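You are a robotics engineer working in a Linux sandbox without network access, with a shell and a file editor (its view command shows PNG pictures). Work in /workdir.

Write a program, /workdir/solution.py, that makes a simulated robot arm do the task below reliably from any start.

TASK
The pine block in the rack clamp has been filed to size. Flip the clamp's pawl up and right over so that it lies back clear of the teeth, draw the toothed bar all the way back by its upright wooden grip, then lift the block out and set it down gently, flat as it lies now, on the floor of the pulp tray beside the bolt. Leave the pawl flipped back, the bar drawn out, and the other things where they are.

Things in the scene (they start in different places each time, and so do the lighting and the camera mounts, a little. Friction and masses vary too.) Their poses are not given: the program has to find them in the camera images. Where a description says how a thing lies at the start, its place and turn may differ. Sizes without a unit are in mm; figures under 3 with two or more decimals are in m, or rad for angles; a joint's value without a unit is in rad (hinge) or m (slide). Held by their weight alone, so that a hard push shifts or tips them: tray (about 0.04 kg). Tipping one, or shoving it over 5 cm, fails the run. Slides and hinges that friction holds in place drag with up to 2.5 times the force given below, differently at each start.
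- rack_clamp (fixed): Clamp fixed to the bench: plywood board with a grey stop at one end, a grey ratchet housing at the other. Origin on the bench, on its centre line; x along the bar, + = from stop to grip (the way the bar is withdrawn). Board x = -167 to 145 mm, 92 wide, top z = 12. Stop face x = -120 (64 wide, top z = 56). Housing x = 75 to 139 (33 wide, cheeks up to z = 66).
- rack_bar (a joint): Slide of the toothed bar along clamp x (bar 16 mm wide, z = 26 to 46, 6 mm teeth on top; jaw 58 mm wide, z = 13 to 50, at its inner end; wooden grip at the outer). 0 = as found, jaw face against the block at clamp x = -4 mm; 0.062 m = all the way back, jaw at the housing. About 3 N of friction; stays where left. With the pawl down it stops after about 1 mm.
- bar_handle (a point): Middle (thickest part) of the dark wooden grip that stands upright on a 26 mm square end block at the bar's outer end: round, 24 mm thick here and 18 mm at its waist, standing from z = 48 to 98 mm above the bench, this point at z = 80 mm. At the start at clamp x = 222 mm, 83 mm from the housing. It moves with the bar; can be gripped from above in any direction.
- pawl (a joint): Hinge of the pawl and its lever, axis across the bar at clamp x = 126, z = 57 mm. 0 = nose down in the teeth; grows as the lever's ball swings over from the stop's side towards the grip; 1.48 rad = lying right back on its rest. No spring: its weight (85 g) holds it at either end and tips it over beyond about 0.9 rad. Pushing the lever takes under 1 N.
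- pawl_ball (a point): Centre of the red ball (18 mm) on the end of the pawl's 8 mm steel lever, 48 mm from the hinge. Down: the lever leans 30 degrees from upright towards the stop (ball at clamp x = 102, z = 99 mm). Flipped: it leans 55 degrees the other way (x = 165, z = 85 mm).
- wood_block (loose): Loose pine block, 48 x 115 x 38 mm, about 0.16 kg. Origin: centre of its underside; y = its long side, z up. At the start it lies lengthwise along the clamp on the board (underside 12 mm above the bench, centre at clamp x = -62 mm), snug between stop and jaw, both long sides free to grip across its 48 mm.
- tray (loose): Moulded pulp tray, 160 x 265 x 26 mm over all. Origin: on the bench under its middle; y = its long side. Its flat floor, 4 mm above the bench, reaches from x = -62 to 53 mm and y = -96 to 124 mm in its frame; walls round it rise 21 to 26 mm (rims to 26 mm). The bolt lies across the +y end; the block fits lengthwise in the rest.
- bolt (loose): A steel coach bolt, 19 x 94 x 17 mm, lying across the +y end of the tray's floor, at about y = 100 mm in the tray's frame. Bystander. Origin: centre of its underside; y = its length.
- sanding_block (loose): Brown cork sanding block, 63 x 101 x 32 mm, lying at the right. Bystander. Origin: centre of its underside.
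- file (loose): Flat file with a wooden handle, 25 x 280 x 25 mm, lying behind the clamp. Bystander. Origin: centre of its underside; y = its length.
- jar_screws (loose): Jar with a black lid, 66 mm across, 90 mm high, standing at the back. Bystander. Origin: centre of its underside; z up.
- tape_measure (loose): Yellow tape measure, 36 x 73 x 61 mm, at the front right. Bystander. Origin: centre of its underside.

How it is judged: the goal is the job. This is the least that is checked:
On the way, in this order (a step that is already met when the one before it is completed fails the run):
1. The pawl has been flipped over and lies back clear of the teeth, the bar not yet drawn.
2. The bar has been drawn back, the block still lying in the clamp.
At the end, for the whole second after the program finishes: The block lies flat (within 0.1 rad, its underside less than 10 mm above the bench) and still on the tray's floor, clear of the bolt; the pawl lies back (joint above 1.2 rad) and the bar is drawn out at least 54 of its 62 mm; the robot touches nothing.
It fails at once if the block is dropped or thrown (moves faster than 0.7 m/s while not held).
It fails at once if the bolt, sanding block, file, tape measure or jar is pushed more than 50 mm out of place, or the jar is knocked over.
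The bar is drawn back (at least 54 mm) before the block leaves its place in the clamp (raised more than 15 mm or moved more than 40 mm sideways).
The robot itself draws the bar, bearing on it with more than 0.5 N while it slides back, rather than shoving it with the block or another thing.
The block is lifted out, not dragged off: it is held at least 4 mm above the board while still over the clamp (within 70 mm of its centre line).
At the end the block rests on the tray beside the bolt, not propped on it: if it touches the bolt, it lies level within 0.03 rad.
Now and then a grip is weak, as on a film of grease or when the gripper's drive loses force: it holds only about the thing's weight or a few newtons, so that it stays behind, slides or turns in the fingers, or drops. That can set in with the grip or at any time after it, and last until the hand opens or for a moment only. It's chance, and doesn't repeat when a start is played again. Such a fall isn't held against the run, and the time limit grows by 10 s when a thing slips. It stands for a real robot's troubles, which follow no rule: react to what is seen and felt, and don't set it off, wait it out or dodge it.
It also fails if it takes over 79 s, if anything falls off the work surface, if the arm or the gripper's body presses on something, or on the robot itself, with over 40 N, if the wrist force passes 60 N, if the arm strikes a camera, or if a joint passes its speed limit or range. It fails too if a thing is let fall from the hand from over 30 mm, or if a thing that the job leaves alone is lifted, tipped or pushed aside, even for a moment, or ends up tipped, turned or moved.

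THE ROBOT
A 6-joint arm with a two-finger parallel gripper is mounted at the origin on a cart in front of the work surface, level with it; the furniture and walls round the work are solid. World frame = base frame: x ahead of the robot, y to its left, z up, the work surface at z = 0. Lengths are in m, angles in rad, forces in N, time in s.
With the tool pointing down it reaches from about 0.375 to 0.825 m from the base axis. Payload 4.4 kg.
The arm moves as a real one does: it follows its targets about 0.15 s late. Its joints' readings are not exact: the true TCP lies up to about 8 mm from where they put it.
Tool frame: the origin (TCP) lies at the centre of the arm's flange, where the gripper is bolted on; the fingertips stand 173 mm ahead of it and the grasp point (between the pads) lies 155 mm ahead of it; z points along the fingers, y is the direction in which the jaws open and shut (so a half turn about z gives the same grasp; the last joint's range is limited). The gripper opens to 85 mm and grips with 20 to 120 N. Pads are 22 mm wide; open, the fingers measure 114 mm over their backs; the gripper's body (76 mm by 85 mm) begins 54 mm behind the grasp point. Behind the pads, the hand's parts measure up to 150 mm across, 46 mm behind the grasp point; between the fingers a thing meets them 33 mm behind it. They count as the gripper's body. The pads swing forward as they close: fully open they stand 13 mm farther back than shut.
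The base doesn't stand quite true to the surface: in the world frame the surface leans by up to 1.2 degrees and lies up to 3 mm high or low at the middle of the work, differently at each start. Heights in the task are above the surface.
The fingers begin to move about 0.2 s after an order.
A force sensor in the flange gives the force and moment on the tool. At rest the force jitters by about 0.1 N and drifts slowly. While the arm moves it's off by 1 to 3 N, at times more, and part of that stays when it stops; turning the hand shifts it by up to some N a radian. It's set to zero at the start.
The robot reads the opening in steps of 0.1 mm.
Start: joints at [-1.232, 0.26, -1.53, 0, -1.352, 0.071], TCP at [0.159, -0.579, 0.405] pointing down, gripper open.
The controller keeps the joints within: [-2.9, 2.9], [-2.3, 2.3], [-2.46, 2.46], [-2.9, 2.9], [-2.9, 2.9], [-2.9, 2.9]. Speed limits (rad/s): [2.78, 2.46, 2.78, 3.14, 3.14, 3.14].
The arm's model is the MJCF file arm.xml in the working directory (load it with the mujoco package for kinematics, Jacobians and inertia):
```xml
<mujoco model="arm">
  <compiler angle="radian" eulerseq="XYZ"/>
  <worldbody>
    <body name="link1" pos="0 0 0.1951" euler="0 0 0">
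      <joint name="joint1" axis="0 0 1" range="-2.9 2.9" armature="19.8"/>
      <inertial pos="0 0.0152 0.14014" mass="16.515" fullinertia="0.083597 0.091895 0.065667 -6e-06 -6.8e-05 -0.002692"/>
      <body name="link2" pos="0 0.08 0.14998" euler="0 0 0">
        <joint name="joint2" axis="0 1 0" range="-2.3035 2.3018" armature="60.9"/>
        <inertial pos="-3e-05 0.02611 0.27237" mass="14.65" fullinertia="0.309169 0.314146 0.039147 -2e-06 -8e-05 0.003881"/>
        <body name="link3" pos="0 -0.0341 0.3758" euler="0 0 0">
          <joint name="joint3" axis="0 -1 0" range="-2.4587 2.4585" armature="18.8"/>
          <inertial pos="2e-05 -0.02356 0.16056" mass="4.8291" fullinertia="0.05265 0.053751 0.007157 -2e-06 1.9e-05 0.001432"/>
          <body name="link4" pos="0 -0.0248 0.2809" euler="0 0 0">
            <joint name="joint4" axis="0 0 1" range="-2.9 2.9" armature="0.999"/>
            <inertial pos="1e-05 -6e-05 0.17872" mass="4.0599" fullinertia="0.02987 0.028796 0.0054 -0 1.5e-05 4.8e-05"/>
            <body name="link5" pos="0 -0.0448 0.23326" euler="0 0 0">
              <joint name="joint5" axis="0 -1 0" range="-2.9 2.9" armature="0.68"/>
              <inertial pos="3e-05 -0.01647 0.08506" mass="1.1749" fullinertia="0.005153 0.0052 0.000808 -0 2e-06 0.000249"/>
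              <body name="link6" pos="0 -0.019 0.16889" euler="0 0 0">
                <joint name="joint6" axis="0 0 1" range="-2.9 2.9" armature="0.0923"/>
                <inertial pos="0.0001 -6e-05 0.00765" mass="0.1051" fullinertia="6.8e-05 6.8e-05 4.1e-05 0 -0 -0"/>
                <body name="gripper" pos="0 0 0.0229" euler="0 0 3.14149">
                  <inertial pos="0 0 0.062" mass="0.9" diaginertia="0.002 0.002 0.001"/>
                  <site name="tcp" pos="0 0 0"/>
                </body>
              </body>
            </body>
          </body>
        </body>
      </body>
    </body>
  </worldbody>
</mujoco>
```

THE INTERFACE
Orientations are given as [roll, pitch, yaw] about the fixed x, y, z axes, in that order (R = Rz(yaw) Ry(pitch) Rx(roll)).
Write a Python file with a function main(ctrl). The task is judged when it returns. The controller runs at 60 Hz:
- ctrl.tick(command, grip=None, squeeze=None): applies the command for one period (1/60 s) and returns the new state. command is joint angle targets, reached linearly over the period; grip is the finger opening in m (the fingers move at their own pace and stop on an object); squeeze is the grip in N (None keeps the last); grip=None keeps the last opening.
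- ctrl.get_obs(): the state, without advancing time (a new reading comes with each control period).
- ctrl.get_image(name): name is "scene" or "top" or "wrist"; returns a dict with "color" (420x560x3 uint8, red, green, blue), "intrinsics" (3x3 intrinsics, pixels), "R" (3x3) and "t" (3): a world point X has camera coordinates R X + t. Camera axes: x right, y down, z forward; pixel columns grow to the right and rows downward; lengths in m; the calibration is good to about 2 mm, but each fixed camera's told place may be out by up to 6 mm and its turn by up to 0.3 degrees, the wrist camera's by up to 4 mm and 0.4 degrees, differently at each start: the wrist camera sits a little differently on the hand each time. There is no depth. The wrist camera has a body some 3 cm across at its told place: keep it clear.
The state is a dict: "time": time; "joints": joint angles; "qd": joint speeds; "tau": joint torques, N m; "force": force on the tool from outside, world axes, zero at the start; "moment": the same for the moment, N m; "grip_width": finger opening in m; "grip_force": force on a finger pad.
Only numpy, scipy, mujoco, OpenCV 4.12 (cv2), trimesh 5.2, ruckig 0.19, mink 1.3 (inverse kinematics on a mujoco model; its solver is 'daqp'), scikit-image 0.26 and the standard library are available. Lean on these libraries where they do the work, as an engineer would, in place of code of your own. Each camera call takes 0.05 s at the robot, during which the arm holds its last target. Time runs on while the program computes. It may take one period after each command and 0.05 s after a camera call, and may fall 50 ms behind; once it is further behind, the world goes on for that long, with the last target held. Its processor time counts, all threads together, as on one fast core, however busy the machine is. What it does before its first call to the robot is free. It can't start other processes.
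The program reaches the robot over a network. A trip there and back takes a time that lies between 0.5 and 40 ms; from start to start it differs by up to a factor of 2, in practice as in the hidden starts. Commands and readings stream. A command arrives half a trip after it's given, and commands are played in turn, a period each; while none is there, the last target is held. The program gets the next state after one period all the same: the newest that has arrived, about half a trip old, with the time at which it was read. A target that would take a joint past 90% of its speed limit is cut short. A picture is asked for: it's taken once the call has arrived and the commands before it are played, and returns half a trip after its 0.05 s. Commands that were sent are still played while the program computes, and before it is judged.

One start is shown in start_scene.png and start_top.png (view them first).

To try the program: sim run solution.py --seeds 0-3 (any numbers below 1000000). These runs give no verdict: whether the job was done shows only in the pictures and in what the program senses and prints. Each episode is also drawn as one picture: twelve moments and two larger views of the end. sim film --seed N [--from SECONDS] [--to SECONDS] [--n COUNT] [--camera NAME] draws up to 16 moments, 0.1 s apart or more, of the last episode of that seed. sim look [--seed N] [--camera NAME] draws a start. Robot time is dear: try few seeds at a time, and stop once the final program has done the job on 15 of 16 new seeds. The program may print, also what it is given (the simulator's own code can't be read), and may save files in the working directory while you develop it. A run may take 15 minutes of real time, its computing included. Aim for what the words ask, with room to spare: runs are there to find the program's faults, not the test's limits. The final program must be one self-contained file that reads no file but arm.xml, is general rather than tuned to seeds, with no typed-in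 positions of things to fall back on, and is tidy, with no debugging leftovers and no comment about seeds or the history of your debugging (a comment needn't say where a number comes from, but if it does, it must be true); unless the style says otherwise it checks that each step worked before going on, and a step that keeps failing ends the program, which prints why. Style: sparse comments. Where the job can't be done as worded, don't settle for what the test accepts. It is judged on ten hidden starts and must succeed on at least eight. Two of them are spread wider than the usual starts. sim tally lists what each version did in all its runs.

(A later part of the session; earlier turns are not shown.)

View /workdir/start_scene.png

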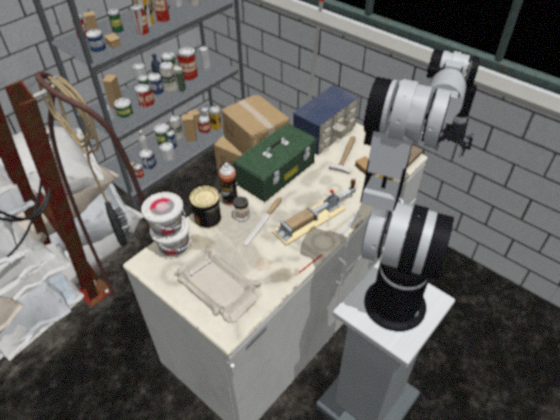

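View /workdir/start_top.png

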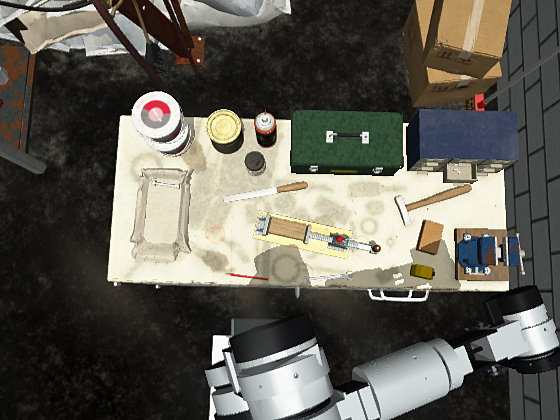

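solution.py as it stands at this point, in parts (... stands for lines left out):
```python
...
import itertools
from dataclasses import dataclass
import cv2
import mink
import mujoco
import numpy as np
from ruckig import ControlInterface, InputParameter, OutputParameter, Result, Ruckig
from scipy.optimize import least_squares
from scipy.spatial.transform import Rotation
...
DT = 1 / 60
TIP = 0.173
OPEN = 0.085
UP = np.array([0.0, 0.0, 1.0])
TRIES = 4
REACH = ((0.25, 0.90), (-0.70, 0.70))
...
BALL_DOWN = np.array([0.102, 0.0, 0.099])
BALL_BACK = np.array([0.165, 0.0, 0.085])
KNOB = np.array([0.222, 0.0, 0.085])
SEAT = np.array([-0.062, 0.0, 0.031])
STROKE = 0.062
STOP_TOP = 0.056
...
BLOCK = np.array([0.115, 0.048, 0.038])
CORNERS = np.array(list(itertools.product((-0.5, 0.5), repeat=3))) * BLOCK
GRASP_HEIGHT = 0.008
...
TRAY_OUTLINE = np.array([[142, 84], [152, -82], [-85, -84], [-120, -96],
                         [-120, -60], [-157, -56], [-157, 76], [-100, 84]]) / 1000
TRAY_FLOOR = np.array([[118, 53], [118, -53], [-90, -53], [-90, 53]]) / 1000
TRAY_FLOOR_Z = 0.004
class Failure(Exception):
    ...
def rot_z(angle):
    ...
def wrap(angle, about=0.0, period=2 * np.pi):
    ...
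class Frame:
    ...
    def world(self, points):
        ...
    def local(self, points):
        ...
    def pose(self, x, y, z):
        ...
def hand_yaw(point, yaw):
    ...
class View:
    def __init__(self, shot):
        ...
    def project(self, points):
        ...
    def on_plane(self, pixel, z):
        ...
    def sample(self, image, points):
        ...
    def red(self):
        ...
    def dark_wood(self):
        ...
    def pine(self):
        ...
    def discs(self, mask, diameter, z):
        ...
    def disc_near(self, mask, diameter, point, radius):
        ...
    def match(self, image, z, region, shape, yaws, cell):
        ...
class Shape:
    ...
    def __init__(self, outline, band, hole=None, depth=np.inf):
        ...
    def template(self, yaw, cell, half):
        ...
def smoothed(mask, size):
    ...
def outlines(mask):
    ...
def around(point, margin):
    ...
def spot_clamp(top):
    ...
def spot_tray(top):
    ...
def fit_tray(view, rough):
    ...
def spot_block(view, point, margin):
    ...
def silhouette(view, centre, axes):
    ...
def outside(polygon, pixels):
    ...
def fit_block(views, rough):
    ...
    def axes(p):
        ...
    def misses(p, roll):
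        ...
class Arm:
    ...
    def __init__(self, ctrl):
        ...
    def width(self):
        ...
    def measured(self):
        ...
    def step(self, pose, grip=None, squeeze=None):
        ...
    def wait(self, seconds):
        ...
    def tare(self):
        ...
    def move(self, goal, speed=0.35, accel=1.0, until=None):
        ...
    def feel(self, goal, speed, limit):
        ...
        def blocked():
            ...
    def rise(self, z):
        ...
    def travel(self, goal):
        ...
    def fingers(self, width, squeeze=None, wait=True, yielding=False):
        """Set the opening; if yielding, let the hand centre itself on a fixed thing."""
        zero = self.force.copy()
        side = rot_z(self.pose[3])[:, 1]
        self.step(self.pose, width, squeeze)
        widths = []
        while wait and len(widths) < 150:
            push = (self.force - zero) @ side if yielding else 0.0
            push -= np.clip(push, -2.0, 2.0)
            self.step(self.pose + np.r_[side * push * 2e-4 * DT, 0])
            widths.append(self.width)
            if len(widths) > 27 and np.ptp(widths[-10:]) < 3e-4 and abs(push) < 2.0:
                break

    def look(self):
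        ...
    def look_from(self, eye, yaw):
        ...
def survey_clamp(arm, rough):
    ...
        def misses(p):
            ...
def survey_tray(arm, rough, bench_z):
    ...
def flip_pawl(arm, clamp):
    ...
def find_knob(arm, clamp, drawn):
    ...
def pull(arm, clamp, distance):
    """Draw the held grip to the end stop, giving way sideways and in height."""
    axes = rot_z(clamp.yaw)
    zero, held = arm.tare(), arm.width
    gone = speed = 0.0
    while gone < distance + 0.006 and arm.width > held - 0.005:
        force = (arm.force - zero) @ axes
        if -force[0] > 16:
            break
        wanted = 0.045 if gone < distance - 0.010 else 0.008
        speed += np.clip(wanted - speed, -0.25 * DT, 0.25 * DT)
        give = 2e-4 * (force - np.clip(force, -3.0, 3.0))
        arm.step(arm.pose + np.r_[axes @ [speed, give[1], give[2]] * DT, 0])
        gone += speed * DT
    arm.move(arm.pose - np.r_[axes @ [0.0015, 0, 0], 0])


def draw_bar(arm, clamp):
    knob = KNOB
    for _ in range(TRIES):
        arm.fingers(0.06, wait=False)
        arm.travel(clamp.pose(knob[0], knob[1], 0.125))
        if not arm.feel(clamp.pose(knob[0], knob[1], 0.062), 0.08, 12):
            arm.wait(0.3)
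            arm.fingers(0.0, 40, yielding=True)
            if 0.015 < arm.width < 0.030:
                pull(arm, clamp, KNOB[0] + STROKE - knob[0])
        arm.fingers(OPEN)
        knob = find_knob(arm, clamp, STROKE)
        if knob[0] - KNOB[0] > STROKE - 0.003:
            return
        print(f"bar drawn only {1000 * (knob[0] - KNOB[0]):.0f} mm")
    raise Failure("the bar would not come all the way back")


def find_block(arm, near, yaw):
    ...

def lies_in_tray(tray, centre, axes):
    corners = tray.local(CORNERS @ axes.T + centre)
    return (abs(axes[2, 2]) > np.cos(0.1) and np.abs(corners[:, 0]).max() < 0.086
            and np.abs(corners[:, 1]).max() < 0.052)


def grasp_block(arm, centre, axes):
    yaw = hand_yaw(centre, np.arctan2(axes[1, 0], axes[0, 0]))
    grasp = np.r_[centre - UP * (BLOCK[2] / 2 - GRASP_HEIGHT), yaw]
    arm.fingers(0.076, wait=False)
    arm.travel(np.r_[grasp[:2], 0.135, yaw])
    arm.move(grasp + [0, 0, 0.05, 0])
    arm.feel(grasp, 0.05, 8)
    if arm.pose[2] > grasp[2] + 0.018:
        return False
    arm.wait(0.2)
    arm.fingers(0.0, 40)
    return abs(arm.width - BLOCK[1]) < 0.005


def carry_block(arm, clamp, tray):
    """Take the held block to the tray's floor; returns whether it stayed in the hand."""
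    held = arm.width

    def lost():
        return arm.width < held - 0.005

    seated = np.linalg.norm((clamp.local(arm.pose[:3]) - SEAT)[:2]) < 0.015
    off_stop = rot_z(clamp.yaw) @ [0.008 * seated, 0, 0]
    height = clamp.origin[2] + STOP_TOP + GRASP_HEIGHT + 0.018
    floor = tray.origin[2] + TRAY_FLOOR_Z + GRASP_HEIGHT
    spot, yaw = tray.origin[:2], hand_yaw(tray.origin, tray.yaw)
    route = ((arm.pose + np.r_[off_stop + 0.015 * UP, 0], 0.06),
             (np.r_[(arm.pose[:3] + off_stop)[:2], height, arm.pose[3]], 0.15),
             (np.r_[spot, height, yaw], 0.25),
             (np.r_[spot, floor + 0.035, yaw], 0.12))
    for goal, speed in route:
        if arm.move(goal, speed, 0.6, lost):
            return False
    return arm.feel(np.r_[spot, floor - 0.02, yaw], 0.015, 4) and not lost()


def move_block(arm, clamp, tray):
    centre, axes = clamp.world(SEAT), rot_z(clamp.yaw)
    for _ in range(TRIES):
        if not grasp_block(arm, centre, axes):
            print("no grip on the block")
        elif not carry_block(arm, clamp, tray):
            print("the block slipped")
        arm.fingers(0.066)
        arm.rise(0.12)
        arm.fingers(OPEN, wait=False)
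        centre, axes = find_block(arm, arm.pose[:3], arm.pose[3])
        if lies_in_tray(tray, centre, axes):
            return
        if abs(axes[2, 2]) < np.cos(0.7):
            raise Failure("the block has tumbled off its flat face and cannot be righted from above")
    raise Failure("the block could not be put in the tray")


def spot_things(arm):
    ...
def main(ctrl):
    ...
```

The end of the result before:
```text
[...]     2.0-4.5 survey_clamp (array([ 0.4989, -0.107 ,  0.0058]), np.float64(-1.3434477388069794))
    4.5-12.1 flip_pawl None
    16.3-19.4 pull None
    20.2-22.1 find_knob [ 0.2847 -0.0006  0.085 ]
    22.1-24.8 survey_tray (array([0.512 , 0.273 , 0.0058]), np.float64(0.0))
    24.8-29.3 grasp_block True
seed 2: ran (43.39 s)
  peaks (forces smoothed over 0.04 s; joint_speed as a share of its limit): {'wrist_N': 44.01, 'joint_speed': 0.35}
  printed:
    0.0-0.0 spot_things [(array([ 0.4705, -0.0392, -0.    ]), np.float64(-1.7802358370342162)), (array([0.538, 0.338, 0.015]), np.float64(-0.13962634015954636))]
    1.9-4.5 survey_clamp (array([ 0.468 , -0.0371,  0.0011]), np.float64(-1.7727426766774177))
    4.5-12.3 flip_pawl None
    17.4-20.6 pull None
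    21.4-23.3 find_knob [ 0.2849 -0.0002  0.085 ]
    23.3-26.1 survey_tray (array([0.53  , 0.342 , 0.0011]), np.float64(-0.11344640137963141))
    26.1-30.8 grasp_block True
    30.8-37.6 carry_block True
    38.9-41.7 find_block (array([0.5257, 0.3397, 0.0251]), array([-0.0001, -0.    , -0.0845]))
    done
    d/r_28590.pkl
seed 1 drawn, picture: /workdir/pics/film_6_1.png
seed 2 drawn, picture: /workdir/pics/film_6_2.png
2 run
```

```bash
cd /workdir; ls d; python -c "import matplotlib" ; cat > pl.py <<'E'
import pickle,sys,numpy as np,mujoco
np.set_printoptions(precision=1,suppress=True,linewidth=200)
o=pickle.load(open(sys.argv[1],'rb'));L=o['log']
m=mujoco.MjModel.from_xml_path('arm.xml');d=mujoco.MjData(m)
a,b,n=float(sys.argv[2]),float(sys.argv[3]),int(sys.argv[4])
for r in L[(L[:,0]>a)&(L[:,0]<b)][::n]:
    d.qpos[:]=r[10:16];mujoco.mj_kinematics(m,d);p=d.site_xpos[0]+.173*d.site_xmat[0].reshape(3,3)[:,2]
    print('%.2f'%r[0],r[1:4]*1000,(p-r[1:4])*1000,'F',r[5:8],'w %.1f g %.1f'%(r[8]*1000,r[9]))
E
python pl.py d/r_28590.pkl 6 21.5 9; python pl.py d/r_28590.pkl 29.5 35.5 9;  python pl.py d/r_28590.pkl 35.5 39 3
```

View /workdir/pics/film_6_2.png

```text
p0.pkl
p1_4445.pkl
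p1_4718.pkl
p1_4869.pkl
r_28590.pkl
6.02 [ 454.8 -101.7  136.1] [ 0.1 -0.3  0. ] F [-0.6 -0.7  0.3] w 4.0 g 0.0
6.17 [ 454.8 -101.7  134.6] [-0.5 -0.2  1. ] F [-0.3 -0.7  0.3] w 4.0 g 0.0
6.32 [ 454.8 -101.7  124.9] [ 0.8 -0.3  9.6] F [-0.4 -1.1  0.6] w 4.0 g 0.0
6.47 [ 454.8 -101.7  112.9] [ 1.1 -0.4 13. ] F [-0.4 -0.4  1. ] w 4.0 g 0.0
6.62 [ 454.8 -101.7  100.9] [-0.6 -0.2 11.1] F [-0.9 -1.5 -0.2] w 4.0 g 0.0
6.77 [ 454.8 -101.7   92.1] [-1.  -0.1  7.3] F [ 0.4 -0.5 -0.1] w 4.0 g 0.0
6.92 [ 454.8 -101.7   91.1] [-1.5 -0.1  0.1] F [-0.4 -0.8  0.6] w 4.0 g 0.0
7.07 [ 454.8 -101.7   91.1] [-1.  -0.1 -1.1] F [-0.5 -1.1  0.5] w 4.0 g 0.0
7.22 [ 454.8 -101.7   91.1] [-0.7 -0.1 -1.1] F [-0.7 -0.6  0.4] w 4.0 g 0.0
7.37 [ 454.5 -103.3   91.1] [-0.4  1.4 -1.1] F [-1.  -0.8  0.5] w 4.0 g 0.0
7.52 [ 453.1 -110.1   91.1] [ 1.   8.1 -1.1] F [-0.6 -0.4  0.2] w 4.0 g 0.0
7.67 [ 451.6 -117.5   91.1] [ 1.1  9.8 -1.1] F [-0.2 -0.2  0.1] w 4.0 g 0.0
7.82 [ 450.1 -124.8   91.1] [ 0.4  8.2 -1.1] F [-0.7 -0.4  0.3] w 4.0 g 0.0
7.97 [ 448.6 -132.2   91.1] [-0.2  7.6 -1.1] F [0.1 0.4 1.7] w 4.0 g 0.6
8.12 [ 447.1 -139.5   91.1] [-0.7  7.7 -1.1] F [-0.1  0.4  1.1] w 4.0 g 0.3
8.27 [ 445.6 -146.9   91.1] [ 0.   7.6 -0. ] F [-1.3  0.2 -0.3] w 4.0 g 0.1
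8.42 [ 444.1 -154.2   91.1] [2.3 7.1 1.9] F [-0.2 -0.5  0.1] w 4.0 g 0.1
8.57 [ 442.5 -161.6   91.1] [2.1 7.1 1. ] F [-0.1 -0.6 -0.1] w 4.0 g 0.1
8.72 [ 441.1 -168.8   91.1] [ 1.4  7.1 -0.3] F [-0.2 -0.5 -0.7] w 4.0 g 0.0
8.87 [ 440.6 -171.3   91.1] [ 0.7  2.7 -0.3] F [-0.4 -0.5  0.5] w 4.0 g 0.0
9.02 [ 440.6 -171.3   91.1] [ 0.4 -0.1 -0. ] F [-0.5 -0.6  0. ] w 4.0 g 0.0
9.17 [ 440.6 -171.3   91.1] [ 0.4 -0.2 -0. ] F [-0.5 -0.3 -0. ] w 4.0 g 0.0
9.32 [ 441.1 -168.6   91.1] [-0.2 -2.9 -0. ] F [-0.6 -0.4 -0.2] w 4.0 g 0.0
9.47 [ 442.2 -163.5   91.1] [-0.9 -7.  -0. ] F [-0.5 -0.9 -0.1] w 4.0 g 0.0
9.62 [ 442.2 -163.5   92.5] [ 0.9 -2.3 -1.4] F [-1.  -1.3 -0.5] w 4.0 g 0.2
9.77 [ 442.2 -163.5  108.9] [  0.5  -0.5 -17.1] F [ 0.3 -1.5 -0.6] w 4.0 g 0.1
9.92 [ 442.2 -163.5  134.6] [ -5.8   1.3 -31.2] F [-1.4 -1.5 -1.4] w 4.0 g 0.0
10.07 [ 442.2 -163.5  145.8] [ -1.8   0.2 -14.5] F [-0.9 -1.4  1.1] w 4.0 g 0.0
10.22 [ 442.2 -163.5  146.1] [ 2.6 -1.   2.5] F [-0.4 -1.   0.8] w 4.0 g 0.0
10.37 [ 442.2 -163.5  146.1] [ 1.3 -0.6  2.6] F [-0.6 -1.   0. ] w 6.4 g 0.0
10.52 [ 442.2 -163.5  146.1] [0.4 0.1 0.7] F [-0.3 -0.9 -0.3] w 28.6 g 0.0
10.67 [ 442.2 -163.5  146.1] [-0.1  0.3 -0.4] F [-0.2 -0.8 -0.1] w 50.9 g 0.0
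10.82 [ 442.2 -163.5  146.1] [-0.1  0.2 -0.4] F [-0.1 -1.1  0.1] w 72.5 g 0.0
10.97 [ 442.2 -163.5  146.1] [-0.1  0.3 -0.4] F [-0.6 -0.7  0.2] w 85.0 g 0.0
11.12 [ 442.2 -163.5  146.2] [-0.1  0.3 -0.5] F [-0.5 -0.9  0.1] w 85.0 g 0.0
11.27 [ 442.2 -163.5  149.5] [-0.5  0.4 -3.7] F [-0.1 -1.1  0.1] w 85.0 g 0.0
11.42 [ 442.8 -163.   149.7] [-2.7  0.3 -3.8] F [-0.1 -0.8  0. ] w 85.0 g 0.0
11.57 [ 453.7 -155.2  149.7] [-11.3  -7.4  -1.7] F [-1.3 -1.5 -0.8] w 85.0 g 0.0
11.72 [ 469.1 -144.3  149.7] [-14.3 -11.5   3.5] F [-0.7 -0.7  0.7] w 85.0 g 0.0
11.87 [ 472.6 -141.8  149.7] [-2.2 -3.1  2.6] F [ 0.3 -0.9  0.5] w 85.0 g 0.0
12.02 [ 472.6 -141.8  149.7] [-0.2  0.7 -3.2] F [-0.6 -0.9 -0.5] w 85.0 g 0.0
12.17 [ 472.6 -141.8  149.7] [ 0.   0.6 -2.5] F [-0.4 -0.4 -0.5] w 85.0 g 0.0
12.38 [ 472.6 -141.8  149.7] [1.3 0.4 0.8] F [-0.5 -0.6 -0.2] w 85.0 g 0.0
12.53 [ 469.5 -149.   148.2] [4.7 7.5 3. ] F [-0.3 -0.8 -0.1] w 85.0 g 0.0
12.68 [ 458.  -175.4  142.7] [12.7 26.4  7.6] F [0.  0.3 0.7] w 67.0 g 0.0
12.82 [ 441.  -214.3  134.6] [16.5 39.3 10. ] F [0.1 1.  0.7] w 60.0 g 0.0
12.97 [ 428.1 -244.1  128.3] [13.8 31.2 11.4] F [-0.5 -1.1 -0. ] w 60.0 g 0.0
13.12 [ 423.6 -254.3  126.2] [ 4.4 11.7  7.5] F [-0.6 -0.9  0.8] w 60.0 g 0.0
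13.28 [ 423.5 -254.6  126.1] [-1.2  1.4  1.7] F [-0.5 -0.3  0.5] w 60.0 g 0.0
13.43 [ 423.5 -254.6  126.1] [-1.3  1.1 -0.3] F [-0.5 -0.9  0.4] w 60.0 g 0.0
13.57 [ 423.5 -254.6  126.1] [-0.9  0.9 -0.3] F [-0.7 -0.8  0.2] w 60.0 g 0.0
13.72 [ 423.5 -254.6  122.2] [-0.5  0.7  3.6] F [-0.8 -0.7 -0.1] w 60.0 g 0.0
13.88 [ 423.5 -254.6  110.9] [ 2.2 -0.6 13. ] F [-1.  -0.6  0.3] w 60.0 g 0.0
14.03 [ 423.5 -254.6   98.9] [ 3.8 -1.4 15.3] F [-0.7 -1.1  0.6] w 60.0 g 0.0
14.18 [ 423.5 -254.6   86.9] [ 0.4  0.3 11.4] F [-0.3 -0.8  0.5] w 60.0 g 0.0
14.32 [ 423.5 -254.6   74.9] [-0.4  0.6 10.7] F [-0.2 -0.2 -0.2] w 60.0 g 0.0
14.47 [ 423.5 -254.6   64.9] [ 0.5  0.2 10. ] F [-0.5 -1.1  0.4] w 60.0 g 0.0
14.62 [ 423.5 -254.6   63.1] [-0.4  0.7  1.9] F [-0.7 -0.6  0.4] w 60.0 g 0.0
14.78 [ 423.5 -254.6   63.1] [-1.   0.5 -1.3] F [-0.6 -0.9  0.7] w 60.0 g 0.0
14.93 [ 423.5 -254.6   63.1] [-0.8  0.2 -1.3] F [-0.7 -0.8 -0. ] w 60.0 g 0.0
15.07 [ 423.5 -254.6   63.1] [-0.8  0.2 -1.3] F [-0.6 -0.7  0.1] w 60.0 g 0.0
15.22 [ 423.5 -254.6   63.1] [-0.8  0.2 -1.3] F [-0.4 -0.9 -0.1] w 48.0 g 0.0
15.38 [ 423.5 -254.6   63.1] [-0.4  0.1 -1.1] F [19.4 -2.4  3. ] w 25.6 g 10.3
15.53 [ 423.8 -254.6   63.1] [ 0.9 -0.6 -0.6] F [  6.5   3.1 -11. ] w 21.9 g 39.6
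15.68 [ 423.9 -254.7   63.1] [ 0.8 -0.6 -0.6] F [  6.6   3.3 -11.1] w 21.9 g 39.6
15.82 [ 424.1 -254.7   63.1] [ 0.7 -0.6 -0.6] F [  6.7   3.2 -11.1] w 21.9 g 39.6
15.97 [ 424.2 -254.7   63.1] [ 0.6 -0.6 -0.6] F [  6.3   3.2 -11.5] w 21.9 g 39.6
16.12 [ 424.3 -254.7   63.1] [ 0.5 -0.5 -0.6] F [  6.6   3.3 -11.4] w 21.9 g 39.6
16.27 [ 424.4 -254.8   63.1] [ 0.3 -0.5 -0.6] F [  6.2   2.8 -11.2] w 21.9 g 39.6
16.43 [ 424.5 -254.8   63.1] [ 0.2 -0.5 -0.6] F [  6.7   3.3 -10.9] w 21.9 g 39.6
16.57 [ 424.7 -254.8   63.1] [ 0.1 -0.5 -0.6] F [  6.6   3.2 -11. ] w 21.9 g 39.6
16.73 [ 424.8 -254.8   63.1] [-0.1 -0.4 -0.6] F [  6.4   3.2 -11.3] w 21.9 g 39.6
16.88 [ 424.9 -254.9   63.1] [-0.2 -0.4 -0.6] F [  6.3   3.2 -11.1] w 21.9 g 39.6
17.02 [ 425.  -254.9   63.1] [-0.3 -0.4 -0.6] F [  6.3   3.1 -11.3] w 21.9 g 39.6
17.18 [ 425.2 -254.9   63.1] [-0.4 -0.4 -0.6] F [  6.4   3.  -11.3] w 21.9 g 39.6
17.32 [ 425.3 -254.9   63.1] [-0.5 -0.3 -0.6] F [  6.5   3.3 -11.3] w 21.9 g 39.6
17.48 [ 425.4 -255.    63.1] [-0.6 -0.3 -0.6] F [  6.7   3.1 -11.3] w 21.9 g 39.6
17.62 [ 425.4 -255.    63.1] [-0.6 -0.3 -0.6] F [  6.4   3.1 -11.2] w 21.9 g 39.6
17.77 [ 425.4 -255.    63.1] [-0.6 -0.3 -0.6] F [  6.5   2.9 -11.2] w 21.9 g 39.6
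17.93 [ 424.9 -257.4   63.1] [-0.1  2.1 -0.6] F [  6.3   3.1 -11.2] w 21.9 g 39.6
18.07 [ 423.6 -263.8   63.1] [ 0.6  7.3 -0.6] F [ 21.1   0.9 -15.5] w 21.9 g 39.9
18.23 [ 422.7 -270.5   62.8] [ 0.3  8.5 -0. ] F [ 27.2  -0.2 -35. ] w 21.8 g 40.7
18.38 [ 421.7 -277.2   62.4] [ 0.1  8.3 -0.1] F [ 10.9   3.  -10.2] w 21.9 g 42.2
18.52 [ 420.4 -283.9   62.6] [ 0.3  7.9 -0.7] F [-4.3  6.3  7. ] w 21.9 g 43.7
18.68 [ 418.8 -290.4   63. ] [ 0.4  7.8 -1. ] F [-0.7  4.6 -0.8] w 21.9 g 42.9
18.82 [ 417.4 -297.    63.2] [ 0.4  8.  -1.1] F [ 3.7  4.7 -9.8] w 21.9 g 42.2
18.98 [ 416.  -303.6   63.2] [ 0.4  8.1 -1.1] F [  5.1   4.6 -13.6] w 21.9 g 42.0
19.12 [ 414.9 -309.2   63.2] [ 0.2  7.1 -1.2] F [  5.4   3.8 -13.5] w 21.9 g 41.9
19.27 [ 414.5 -310.8   63.2] [-0.6  3.3 -1.3] F [  4.2   3.3 -10.4] w 21.9 g 42.2
19.43 [ 414.3 -312.    63.2] [-0.8  2.4 -1.3] F [  4.    3.8 -11.1] w 21.9 g 42.2
19.57 [ 414.1 -313.1   63.2] [-0.8  2.6 -1.3] F [  5.2   4.1 -15.5] w 21.9 g 41.8
19.73 [ 413.8 -314.3   63.1] [-0.8  2.6 -1.3] F [  4.    3.7 -14.1] w 21.9 g 41.9
19.88 [ 413.6 -315.5   63.1] [-0.7  2.5 -1.3] F [  2.3   4.7 -12.2] w 21.9 g 42.0
20.02 [ 413.3 -316.7   63.1] [-0.7  2.6 -1.3] F [  3.6   4.3 -14.6] w 21.9 g 41.8
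20.18 [ 413.1 -317.8   63.1] [-0.7  2.5 -1.3] F [  2.8   4.3 -13.5] w 21.9 g 42.0
20.32 [ 412.8 -319.    63.1] [-0.8  2.8 -1.3] F [ 11.   15.5 -14.4] w 21.9 g 42.0
20.48 [ 412.8 -318.9   63.1] [-0.9  2.5 -1.4] F [ 14.7  27.8 -10.5] w 21.9 g 42.3
20.62 [ 413.  -318.1   63.1] [-1.1  1.7 -1.5] F [14.6 29.3 -8.8] w 21.9 g 42.5
20.77 [ 413.  -318.1   63.1] [-1.1  1.7 -1.5] F [14.6 29.6 -8.8] w 21.9 g 42.5
20.93 [ 413.  -318.1   63.1] [-1.3  1.2 -1.3] F [-0.7 -0.  -0.2] w 41.4 g 0.0
21.07 [ 413.  -318.1   63.1] [-0.2  0.3  0.5] F [-0.2 -0.1  0.1] w 63.5 g 0.0
21.23 [ 413.  -318.1   63.1] [ 0.6 -0.4  0.8] F [-1.2 -0.6  0.3] w 83.7 g 0.0
21.38 [ 413.  -318.1   63.1] [-0.1  0.1 -0.4] F [-0.6 -0.2 -0.3] w 85.0 g 0.0
29.51 [480.5  23.7  42.6] [-0.5 -0.   6.8] F [-0.5 -0.6  0.6] w 76.0 g 0.0
29.66 [480.5  23.7  35.1] [-0.6 -0.1  6.4] F [-0.8 -0.9  0.5] w 76.0 g 0.0
29.81 [480.5  23.7  27.6] [0.2 0.1 7.5] F [-0.8 -0.9  0.5] w 76.0 g 0.0
29.96 [480.5  23.7  21.6] [0.3 0.1 6.4] F [-1.1 -1.7  0.4] w 76.0 g 0.0
30.11 [480.5  23.7  21.1] [-0.8 -0.1  0.3] F [-0.5 -1.  -0. ] w 76.0 g 0.0
30.26 [480.5  23.7  21.1] [-1.  -0.1 -1.2] F [-0.5 -0.5  0. ] w 76.0 g 0.0
30.41 [480.5  23.7  21.1] [-0.9 -0.1 -1.2] F [-0.7 -0.6  0.7] w 76.0 g 0.0
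30.56 [480.5  23.7  21.1] [-0.9 -0.1 -1.2] F [-0.4 -0.8  0.5] w 64.4 g 0.0
30.71 [480.5  23.7  21.1] [-0.5 -0.4 -1. ] F [-6.1  3.2 27.6] w 47.6 g 37.9
30.86 [480.5  23.6  21.2] [-0.5 -0.4 -0.9] F [-4.5  1.9 11.4] w 47.5 g 39.2
31.01 [480.1  21.7  25. ] [-0.1  1.6 -4.7] F [-3.9  2.1  8.5] w 47.5 g 39.6
31.16 [479.2  17.6  32.8] [ 2.   3.8 -9.9] F [ 0.1 -0.4 -2.5] w 47.5 g 41.3
31.31 [478.9  15.8  36.1] [ 1.8  1.5 -4.2] F [-0.4 -1.4 -1.7] w 47.5 g 41.3
31.46 [478.9  15.8  37.4] [ 3.3 -0.1  1.4] F [-0.2 -0.9 -1.7] w 47.5 g 41.3
31.61 [478.9  15.8  49. ] [ -0.   -0.5 -10.2] F [-0.1 -0.9 -2.6] w 47.5 g 41.3
31.76 [478.9  15.8  68.5] [ -6.1  -1.3 -24.3] F [-0.3 -1.2 -3.3] w 47.5 g 41.3
31.91 [478.9  15.8  81.3] [ -6.3  -1.3 -18. ] F [-1.5 -0.5 -2.5] w 47.5 g 41.3
32.06 [478.9  15.8  83.1] [ 2.2 -0.3  1. ] F [-0.4  0.2 -1. ] w 47.5 g 41.3
32.21 [479.3  18.7  83.1] [ 2.4 -3.1  4.2] F [-0.7 -0.8 -2.1] w 47.5 g 41.3
32.36 [481.3  31.4  83.1] [ -1.6 -14.5   1.3] F [-0.5 -1.2 -1.5] w 47.5 g 41.3
32.51 [484.9  54.6  83.1] [ -4.3 -24.8  -0.5] F [-1.  -2.  -1.5] w 47.5 g 41.3
32.66 [489.5  83.8  83.1] [ -4.8 -30.6  -0.2] F [ 0.1 -2.1 -1.9] w 47.5 g 41.3
32.81 [494.1 113.3  83.1] [ -4.8 -31.2   0. ] F [ 0.2 -0.6 -2.3] w 47.5 g 41.3
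32.96 [498.8 142.8  83.1] [ -4.9 -31.1  -0.2] F [-1.2 -0.3 -2.4] w 47.5 g 41.3
33.11 [503.4 172.3  83.1] [ -5.  -31.2  -0.4] F [-0.2 -0.1 -2.4] w 47.5 g 41.3
33.26 [508.  201.7  83.1] [ -5.  -31.2  -0.4] F [ 0.5  0.1 -1.6] w 47.5 g 41.3
33.41 [512.6 231.2  83.1] [ -5.  -31.3  -0.4] F [-0.   0.7 -2.2] w 47.5 g 41.3
33.56 [517.3 260.7  83.1] [ -5.  -31.4  -0.5] F [ 0.1  0.5 -1.6] w 47.5 g 41.3
33.71 [521.9 290.2  83.1] [ -5.  -31.4  -0.5] F [-0.1  0.3 -1.4] w 47.5 g 41.3
33.86 [526.1 317.3  83.1] [ -4.7 -29.1  -0.6] F [-1.5  1.3 -2.3] w 47.5 g 41.3
34.01 [528.9 334.7  83.1] [ -3.1 -19.8  -1.1] F [-0.2  1.9 -1.6] w 47.5 g 41.3
34.16 [529.9 341.6  83.1] [-1.4 -8.8 -2.2] F [-0.4  2.5 -1.9] w 47.5 g 41.3
34.31 [530. 342.  83.] [-0.4 -2.  -2.3] F [-0.   2.2 -2.2] w 47.5 g 41.3
34.46 [530.  342.   77.1] [-0.3 -1.5  4.1] F [-0.2  1.7 -1.8] w 47.5 g 41.3
34.61 [530.  342.   61.4] [ 0.7 -0.3 18.9] F [-1.2  1.9 -1.4] w 47.5 g 41.3
34.76 [530.  342.   49.7] [ 4.8  2.9 19.7] F [-0.2  2.8 -0.7] w 47.5 g 41.3
34.91 [530.  342.   48.1] [ 0.  -0.4  1.8] F [-0.6  2.1 -2.8] w 47.5 g 41.4
35.06 [530.  342.   48.1] [-2.2 -1.4 -4.1] F [-0.3  2.3 -1.5] w 47.5 g 41.4
35.21 [530.  342.   48.1] [-1.8 -1.  -3.9] F [-0.3  2.4 -1.9] w 47.5 g 41.4
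35.36 [530.  342.   47.3] [-0.9 -0.4 -0.9] F [-0.6  2.4 -1.9] w 47.5 g 41.4
35.51 [530.  342.   45.1] [0.1 0.4 2.6] F [-0.6  2.  -2.2] w 47.5 g 41.4
35.56 [530.  342.   44.3] [0.4 0.7 3.4] F [-0.6  1.7 -2.2] w 47.5 g 41.4
35.61 [530.  342.   43.6] [0.8 0.9 4.1] F [-0.4  1.6 -2. ] w 47.5 g 41.4
35.66 [530.  342.   42.8] [1.2 1.2 4.9] F [-0.8  2.2 -2.2] w 47.5 g 41.4
35.71 [530.  342.   42.1] [1.5 1.4 5.6] F [-0.3  2.  -2.1] w 47.5 g 41.4
35.76 [530.  342.   41.3] [1.9 1.7 6.4] F [-0.3  1.6 -2.4] w 47.5 g 41.3
35.81 [530.  342.   40.6] [2.2 1.9 6.9] F [ 0.   2.  -1.4] w 47.5 g 41.4
35.86 [530.  342.   39.8] [2.  1.8 6.7] F [ 0.1  2.1 -1.1] w 47.5 g 41.4
35.91 [530.  342.   39.1] [1.6 1.5 6. ] F [-0.1  2.6 -1.8] w 47.5 g 41.4
35.96 [530.  342.   38.3] [1. 1. 5.] F [-0.4  1.9 -1.7] w 47.5 g 41.4
36.01 [530.  342.   37.6] [0.4 0.6 3.9] F [ 0.   2.4 -1.3] w 47.5 g 41.4
36.06 [530.  342.   36.8] [-0.   0.3  2.9] F [-0.7  2.4 -1.4] w 47.5 g 41.4
36.11 [530.  342.   36.1] [-0.3  0.1  2.2] F [-0.9  3.1 -1.8] w 47.5 g 41.4
36.16 [530.  342.   35.3] [-0.4 -0.   1.7] F [-0.7  2.7 -1.8] w 47.5 g 41.4
36.21 [530.  342.   34.6] [-0.4 -0.   1.6] F [-0.2  2.4 -1.6] w 47.5 g 41.4
36.26 [530.  342.   33.8] [-0.3  0.   1.7] F [-0.8  2.4 -1.4] w 47.5 g 41.4
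36.31 [530.  342.   33.1] [-0.3  0.1  1.9] F [-0.5  2.3 -1.5] w 47.5 g 41.4
36.36 [530.  342.   32.3] [-0.2  0.2  2.1] F [-0.6  2.  -1.4] w 47.5 g 41.4
36.41 [530.  342.   31.6] [-0.   0.3  2.4] F [-0.5  2.1 -1.6] w 47.5 g 41.4
36.46 [530.  342.   30.8] [0.  0.3 2.5] F [-0.6  1.8 -1.1] w 47.5 g 41.4
36.51 [530.  342.   30.1] [0.  0.3 2.6] F [-0.7  2.1 -1.4] w 47.5 g 41.4
36.56 [530.  342.   29.3] [0.  0.3 2.6] F [-0.5  2.6 -1.8] w 47.5 g 41.4
36.61 [530.  342.   28.6] [-0.   0.3  2.5] F [-0.2  2.1 -1.5] w 47.5 g 41.4
36.66 [530.  342.   27.8] [-0.1  0.3  2.4] F [-0.4  2.1 -1.3] w 47.5 g 41.4
36.71 [530.  342.   27.1] [-0.1  0.2  2.3] F [-0.4  2.  -1.2] w 47.5 g 41.4
36.76 [530.  342.   26.3] [-0.2  0.2  2.2] F [-0.4  2.3 -1.4] w 47.5 g 41.4
36.81 [530.  342.   25.6] [-0.2  0.2  2.1] F [-0.1  2.5 -1.2] w 47.5 g 41.4
36.86 [530.  342.   24.8] [-0.2  0.2  2.1] F [-0.2  2.1 -1.6] w 47.5 g 41.4
36.91 [530.  342.   24.1] [-0.2  0.2  2.1] F [-0.1  1.8 -1.5] w 47.5 g 41.4
36.96 [530.  342.   23.3] [-0.2  0.2  2.1] F [-0.2  2.2 -1.3] w 47.5 g 41.4
37.01 [530.  342.   22.6] [-0.2  0.2  2.2] F [-0.1  2.5 -1.3] w 47.5 g 41.4
37.06 [530.  342.   21.8] [-0.1  0.2  2.2] F [-0.   2.7 -1.5] w 47.5 g 41.4
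37.11 [530.  342.   21.1] [-0.1  0.2  2.2] F [ 0.1  2.2 -1.5] w 47.5 g 41.4
37.16 [530.  342.   20.3] [-0.1  0.2  2.2] F [-0.1  1.9 -1.6] w 47.5 g 41.4
37.21 [530.  342.   19.6] [-0.1  0.2  2.3] F [-0.4  2.2 -1.8] w 47.5 g 41.4
37.26 [530.  342.   18.8] [-0.1  0.2  2.3] F [ 0.1  2.5 -1.8] w 47.5 g 41.4
37.31 [530.  342.   18.1] [-0.1  0.2  2.2] F [ 0.   2.5 -1.3] w 47.5 g 41.4
37.36 [530.  342.   17.3] [-0.1  0.2  2.2] F [-0.2  2.9 -0.5] w 47.5 g 41.4
37.41 [530.  342.   16.6] [-0.1  0.2  2.3] F [-2.9  1.8  8.5] w 47.5 g 42.5
37.46 [530.  342.   16.5] [-0.   0.3  1.8] F [-5.   0.8 15.3] w 47.5 g 43.2
37.51 [530.  342.1  17.2] [0.1 0.3 0.7] F [-7.1  0.7 23.7] w 47.5 g 44.3
37.56 [529.9 342.2  18.6] [ 0.1  0.2 -0.8] F [-7.8  0.7 40.6] w 47.5 g 46.5
37.61 [529.9 342.2  19.1] [ 0.2  0.1 -1.3] F [-7.  -0.1 38.1] w 47.5 g 46.0
37.66 [529.9 342.2  19.1] [ 0.2  0.1 -1.3] F [-7.4  0.1 38.3] w 47.5 g 46.0
37.71 [529.9 342.2  19.1] [ 0.2  0.1 -1.3] F [-7.3  0.3 38.3] w 47.5 g 46.0
37.76 [529.9 342.2  19.1] [ 0.2  0.1 -1.3] F [-7.5  0.1 38.1] w 47.5 g 46.0
37.81 [529.9 342.2  19.1] [ 0.2  0.1 -1.3] F [-7.5  0.1 37.7] w 47.5 g 46.0
37.86 [529.9 342.2  19.1] [-0.1 -0.  -1.6] F [-2.1  0.6 -1.5] w 50.0 g 0.0
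37.91 [529.9 342.2  19.1] [-0.  -0.  -1.6] F [-0.9  1.8  0.1] w 57.0 g 0.0
37.96 [529.9 342.2  19.1] [-0.  -0.  -1.5] F [-0.6  2.   0.7] w 64.3 g 0.0
38.01 [529.9 342.2  19.1] [-0.   0.  -1.5] F [-0.4  2.   0.7] w 66.0 g 0.0
38.06 [529.9 342.2  19.1] [-0.  -0.  -1.5] F [-0.4  2.6  0.5] w 66.0 g 0.0
38.11 [529.9 342.2  19.1] [-0.   0.  -1.5] F [-0.2  1.7  0.5] w 66.0 g 0.0
38.16 [529.9 342.2  19.1] [-0.  -0.  -1.5] F [-0.1  2.1  0.6] w 66.0 g 0.0
38.21 [529.9 342.2  19.5] [-0.   0.  -1.9] F [-0.4  2.4  0.4] w 66.0 g 0.0
38.26 [529.9 342.2  21.2] [-0.   0.  -3.6] F [0.  2.  0.2] w 66.0 g 0.0
38.31 [529.9 342.2  25.2] [-0.   0.  -7.6] F [-0.2  2.   0.4] w 66.0 g 0.0
38.36 [529.9 342.2  31.6] [  0.   0. -14.] F [0.5 2.8 0.1] w 66.0 g 0.0
38.41 [529.9 342.2  40.6] [ -1.   -0.7 -22.1] F [-0.4  2.  -0.6] w 66.0 g 0.0
38.46 [529.9 342.2  51.6] [ -2.6  -2.  -30.7] F [ 0.3  2.1 -1.6] w 66.0 g 0.0
38.51 [529.9 342.2  63.9] [ -4.2  -3.2 -38.1] F [-0.1  2.4 -2.3] w 66.0 g 0.0
38.56 [529.9 342.2  76.4] [ -5.8  -4.3 -43.2] F [-0.2  2.9 -1.6] w 66.0 g 0.0
38.61 [529.9 342.2  88.5] [ -6.8  -5.  -45.4] F [-0.4  2.4 -1.6] w 66.0 g 0.0
38.66 [529.9 342.2  99.5] [ -6.7  -5.  -44. ] F [-0.7  2.4 -1.9] w 66.0 g 0.0
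38.71 [529.9 342.2 108.2] [ -5.8  -4.3 -39.1] F [-1.1  1.6 -0.7] w 66.0 g 0.0
38.76 [529.9 342.2 114.4] [ -4.4  -3.3 -31.5] F [-1.1  2.6 -1.2] w 66.0 g 0.0
38.81 [529.9 342.2 118.1] [ -3.   -2.2 -22.5] F [ 0.1  2.3 -0.9] w 66.0 g 0.0
38.86 [529.9 342.2 119.7] [ -1.7  -1.2 -13.3] F [-0.7  2.3  0.1] w 66.0 g 0.0
38.91 [529.9 342.2 120. ] [-0.6 -0.4 -5.6] F [-0.5  2.1  0.6] w 66.0 g 0.0
38.96 [529.9 342.2 120. ] [ 0.2  0.2 -0.7] F [0.2 2.  0.6] w 66.0 g 0.0
Traceback (most recent call last):
  File "<string>", line 1, in <module>
    import matplotlib
ModuleNotFoundError: No module named 'matplotlib'
```

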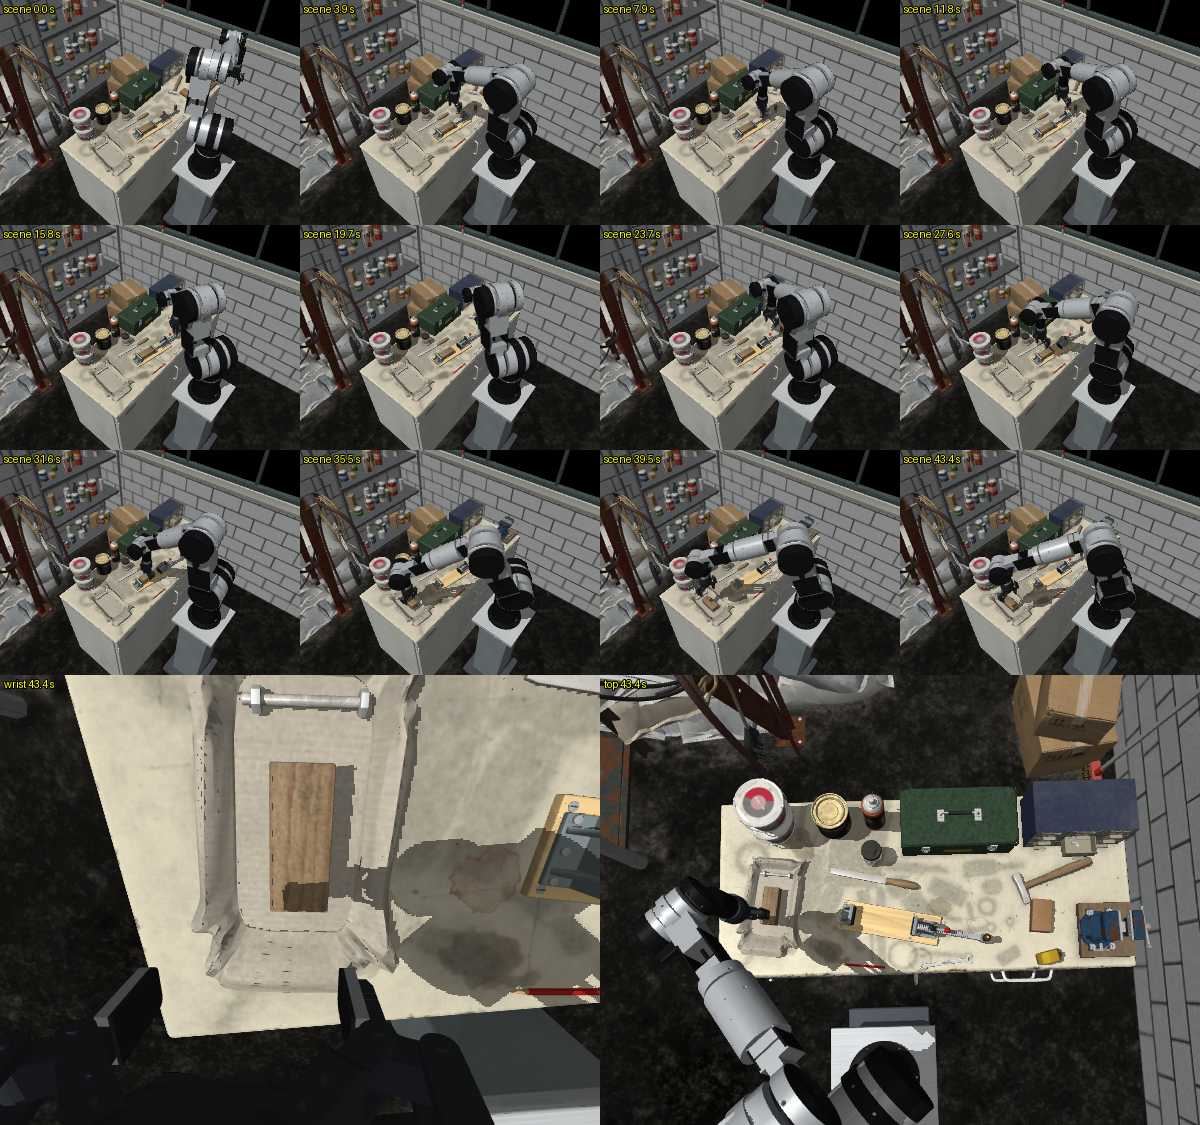

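```bash
cd /workdir; python - <<'E'
s=open('solution.py').read()
a=s.index('    def feel(');b=s.index('    def rise(')
s=s[:a]+'''    def feel(self, goal, speed, limit, slow=0.0, creep=CREEP):
        """Move until something resists, creeping over the last stretch; returns whether it did."""
        zero = self.tare()
        way = np.asarray(goal)[:3] - self.pose[:3]
        left = np.linalg.norm(way)
        way /= left
        pace = 0.0
        while left > 0:
            pace = min(speed, pace + 0.3 * DT, np.sqrt(creep ** 2 + 0.2 * max(left - slow, 0)))
            self.step(self.pose + np.r_[way * pace * DT, 0])
            left -= pace * DT
            zero += (self.force - zero) * DT
            if (zero - self.force) @ way > limit:
                self.back_off(way, pace)
                return True
        return False

    def back_off(self, way, pace):
        """Take back the part of the command that the arm has not yet followed."""
        distance = LAG * pace + 0.0006
        steps = int(distance / 0.002) + 1
        for _ in range(steps):
            self.step(self.pose - np.r_[way * distance / steps, 0])

'''+s[b:]
s=s.replace("TRIES = 4\n","LAG = 0.2\nCREEP = 0.004\nTRIES = 4\n")
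s=s.replace("push -= np.clip(push, -2.0, 2.0)","push -= np.clip(push, -4.0, 4.0)").replace("abs(push) < 2.0","abs(push) < 4.0")
a=s.index('    gone = speed = 0.0');b=s.index('def draw_bar')
s=s[:a]+'''    gone = pace = 0.0
    while gone < distance + 0.006 and arm.width > held - 0.005:
        force = (arm.force - zero) @ axes
        left = max(distance - 0.002 - gone, 0)
        if -force[0] > (20 if left else 12):
            break
        pace = min(0.025, pace + 0.04 * DT, np.sqrt(CREEP ** 2 + 0.08 * left))
        give = 2e-4 * (force - np.clip(force, -3.0, 3.0))
        arm.step(arm.pose + np.r_[axes @ [pace, give[1], give[2]] * DT, 0])
        gone += pace * DT
    arm.back_off(axes[:, 0], pace)


'''+s[b:]
s=s.replace("arm.fingers(0.0, 40, yielding=True)","arm.fingers(0.0, 20, yielding=True)").replace("arm.fingers(0.0, 40)","arm.fingers(0.0, 25)")
s=s.replace('''             (np.r_[spot, height, yaw], 0.25),
             (np.r_[spot, floor + 0.035, yaw], 0.12))''','''             (np.r_[spot, height, yaw], 0.25))''')
s=s.replace("    return arm.feel(np.r_[spot, floor - 0.02, yaw], 0.015, 4) and not lost()","    arm.look()\n    return arm.feel(np.r_[spot, floor - 0.02, yaw], 0.06, 3, slow=0.031) and not lost()")
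s=s.replace("    held = arm.width\n\n    def lost","    held = arm.width\n    arm.look()\n\n    def lost")
s=s.replace("    arm.move(grasp + [0, 0, 0.05, 0])\n    arm.feel(grasp, 0.05, 8)","    arm.feel(grasp, 0.1, 8)")
open('solution.py','w').write(s)
E
cat >> pl.py <<'E'
E
cat > pk.py <<'E'
import pickle,sys,numpy as np
for f in sys.argv[1:]:
    o=pickle.load(open(f,'rb'));L=o['log'];print(f,end=' ')
    for n,a,b,_,x in o['ev']:
        if n in('flip_pawl','pull','grasp_block','carry_block'):
            z=L[(L[:,0]<=a)][-1,5:8] if n=='flip_pawl' else 0
            S=L[(L[:,0]>a-(1 if n=='pull' else 0))&(L[:,0]<b+.3)];F=np.linalg.norm(S[:,5:8]-z,axis=1);print(n,'%.0f@%.1f'%(F.max(),S[F.argmax(),0]),end=' ')
    print()
E
cat solution.py tail.py > dev.py; sim run dev.py --seeds 1,3,4
```

```text
seed 1: ran (44.63 s)
  peaks (forces smoothed over 0.04 s; joint_speed as a share of its limit): {'wrist_N': 51.1, 'joint_speed': 0.25}
  printed:
    0.0-0.0 spot_things [(array([ 0.4881, -0.1007, -0.    ]), np.float64(-1.3439035240356338)), (array([0.502, 0.272, 0.015]), np.float64(-3.141592653589793))]
    2.0-4.5 survey_clamp (array([ 0.4989, -0.107 ,  0.0058]), np.float64(-1.3434477388069794))
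    4.5-12.3 flip_pawl None
    16.3-20.5 pull None
    21.4-23.2 find_knob [ 0.2847 -0.0006  0.085 ]
    23.2-25.9 survey_tray (array([0.512 , 0.273 , 0.0058]), np.float64(0.0))
    25.9-30.3 grasp_block True
    30.3-38.9 carry_block True
    40.2-42.9 find_block (array([0.5101, 0.2759, 0.028 ]), array([0.    , 0.    , 0.0012]))
    done
    d/r_28108.pkl
seed 3: ran (50.2 s)
  peaks (forces smoothed over 0.04 s; joint_speed as a share of its limit): {'wrist_N': 35.08, 'joint_speed': 0.29}
  printed:
    0.0-0.0 spot_things [(array([ 0.5002, -0.0304,  0.    ]), np.float64(-1.5184364492350666)), (array([0.508, 0.38 , 0.015]), np.float64(0.0))]
    2.1-4.6 survey_clamp (array([ 0.506 , -0.0244,  0.0026]), np.float64(-1.5238513961609785))
    4.6-12.6 flip_pawl None
    16.0-20.5 pull None
    21.3-23.2 find_knob [ 0.2847 -0.0003  0.085 ]
    23.2-25.9 survey_tray (array([0.515 , 0.39  , 0.0026]), np.float64(0.0))
    25.9-30.4 grasp_block True
    30.4-38.0 carry_block True
    stopped: lost sight of the block
    d/r_45567.pkl
seed 4: ran (44.7 s)
  peaks (forces smoothed over 0.04 s; joint_speed as a share of its limit): {'wrist_N': 45.02, 'joint_speed': 0.3}
  printed:
    0.0-0.0 spot_things [(array([ 0.4409,  0.0485, -0.    ]), np.float64(-1.4660765716752369)), (array([0.52 , 0.398, 0.015]), np.float64(-0.13962634015954636))]
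    2.2-4.7 survey_clamp (array([0.4521, 0.0479, 0.0044]), np.float64(-1.478263450744253))
    4.7-12.6 flip_pawl None
    16.0-20.6 pull None
    21.4-23.3 find_knob [ 0.2851 -0.0006  0.085 ]
    23.3-25.9 survey_tray (array([0.527 , 0.405 , 0.0044]), np.float64(-0.13962634015954636))
    25.9-30.2 grasp_block True
    30.2-38.9 carry_block True
    40.2-43.0 find_block (array([0.5234, 0.4055, 0.017 ]), array([-0.0005, -0.    , -0.0873]))
    done
    d/r_23437.pkl
seed 1 drawn, picture: /workdir/pics/film_9_1.png
seed 3 drawn, picture: /workdir/pics/film_9_3.png
seed 4 drawn, picture: /workdir/pics/film_9_4.png
3 run
```

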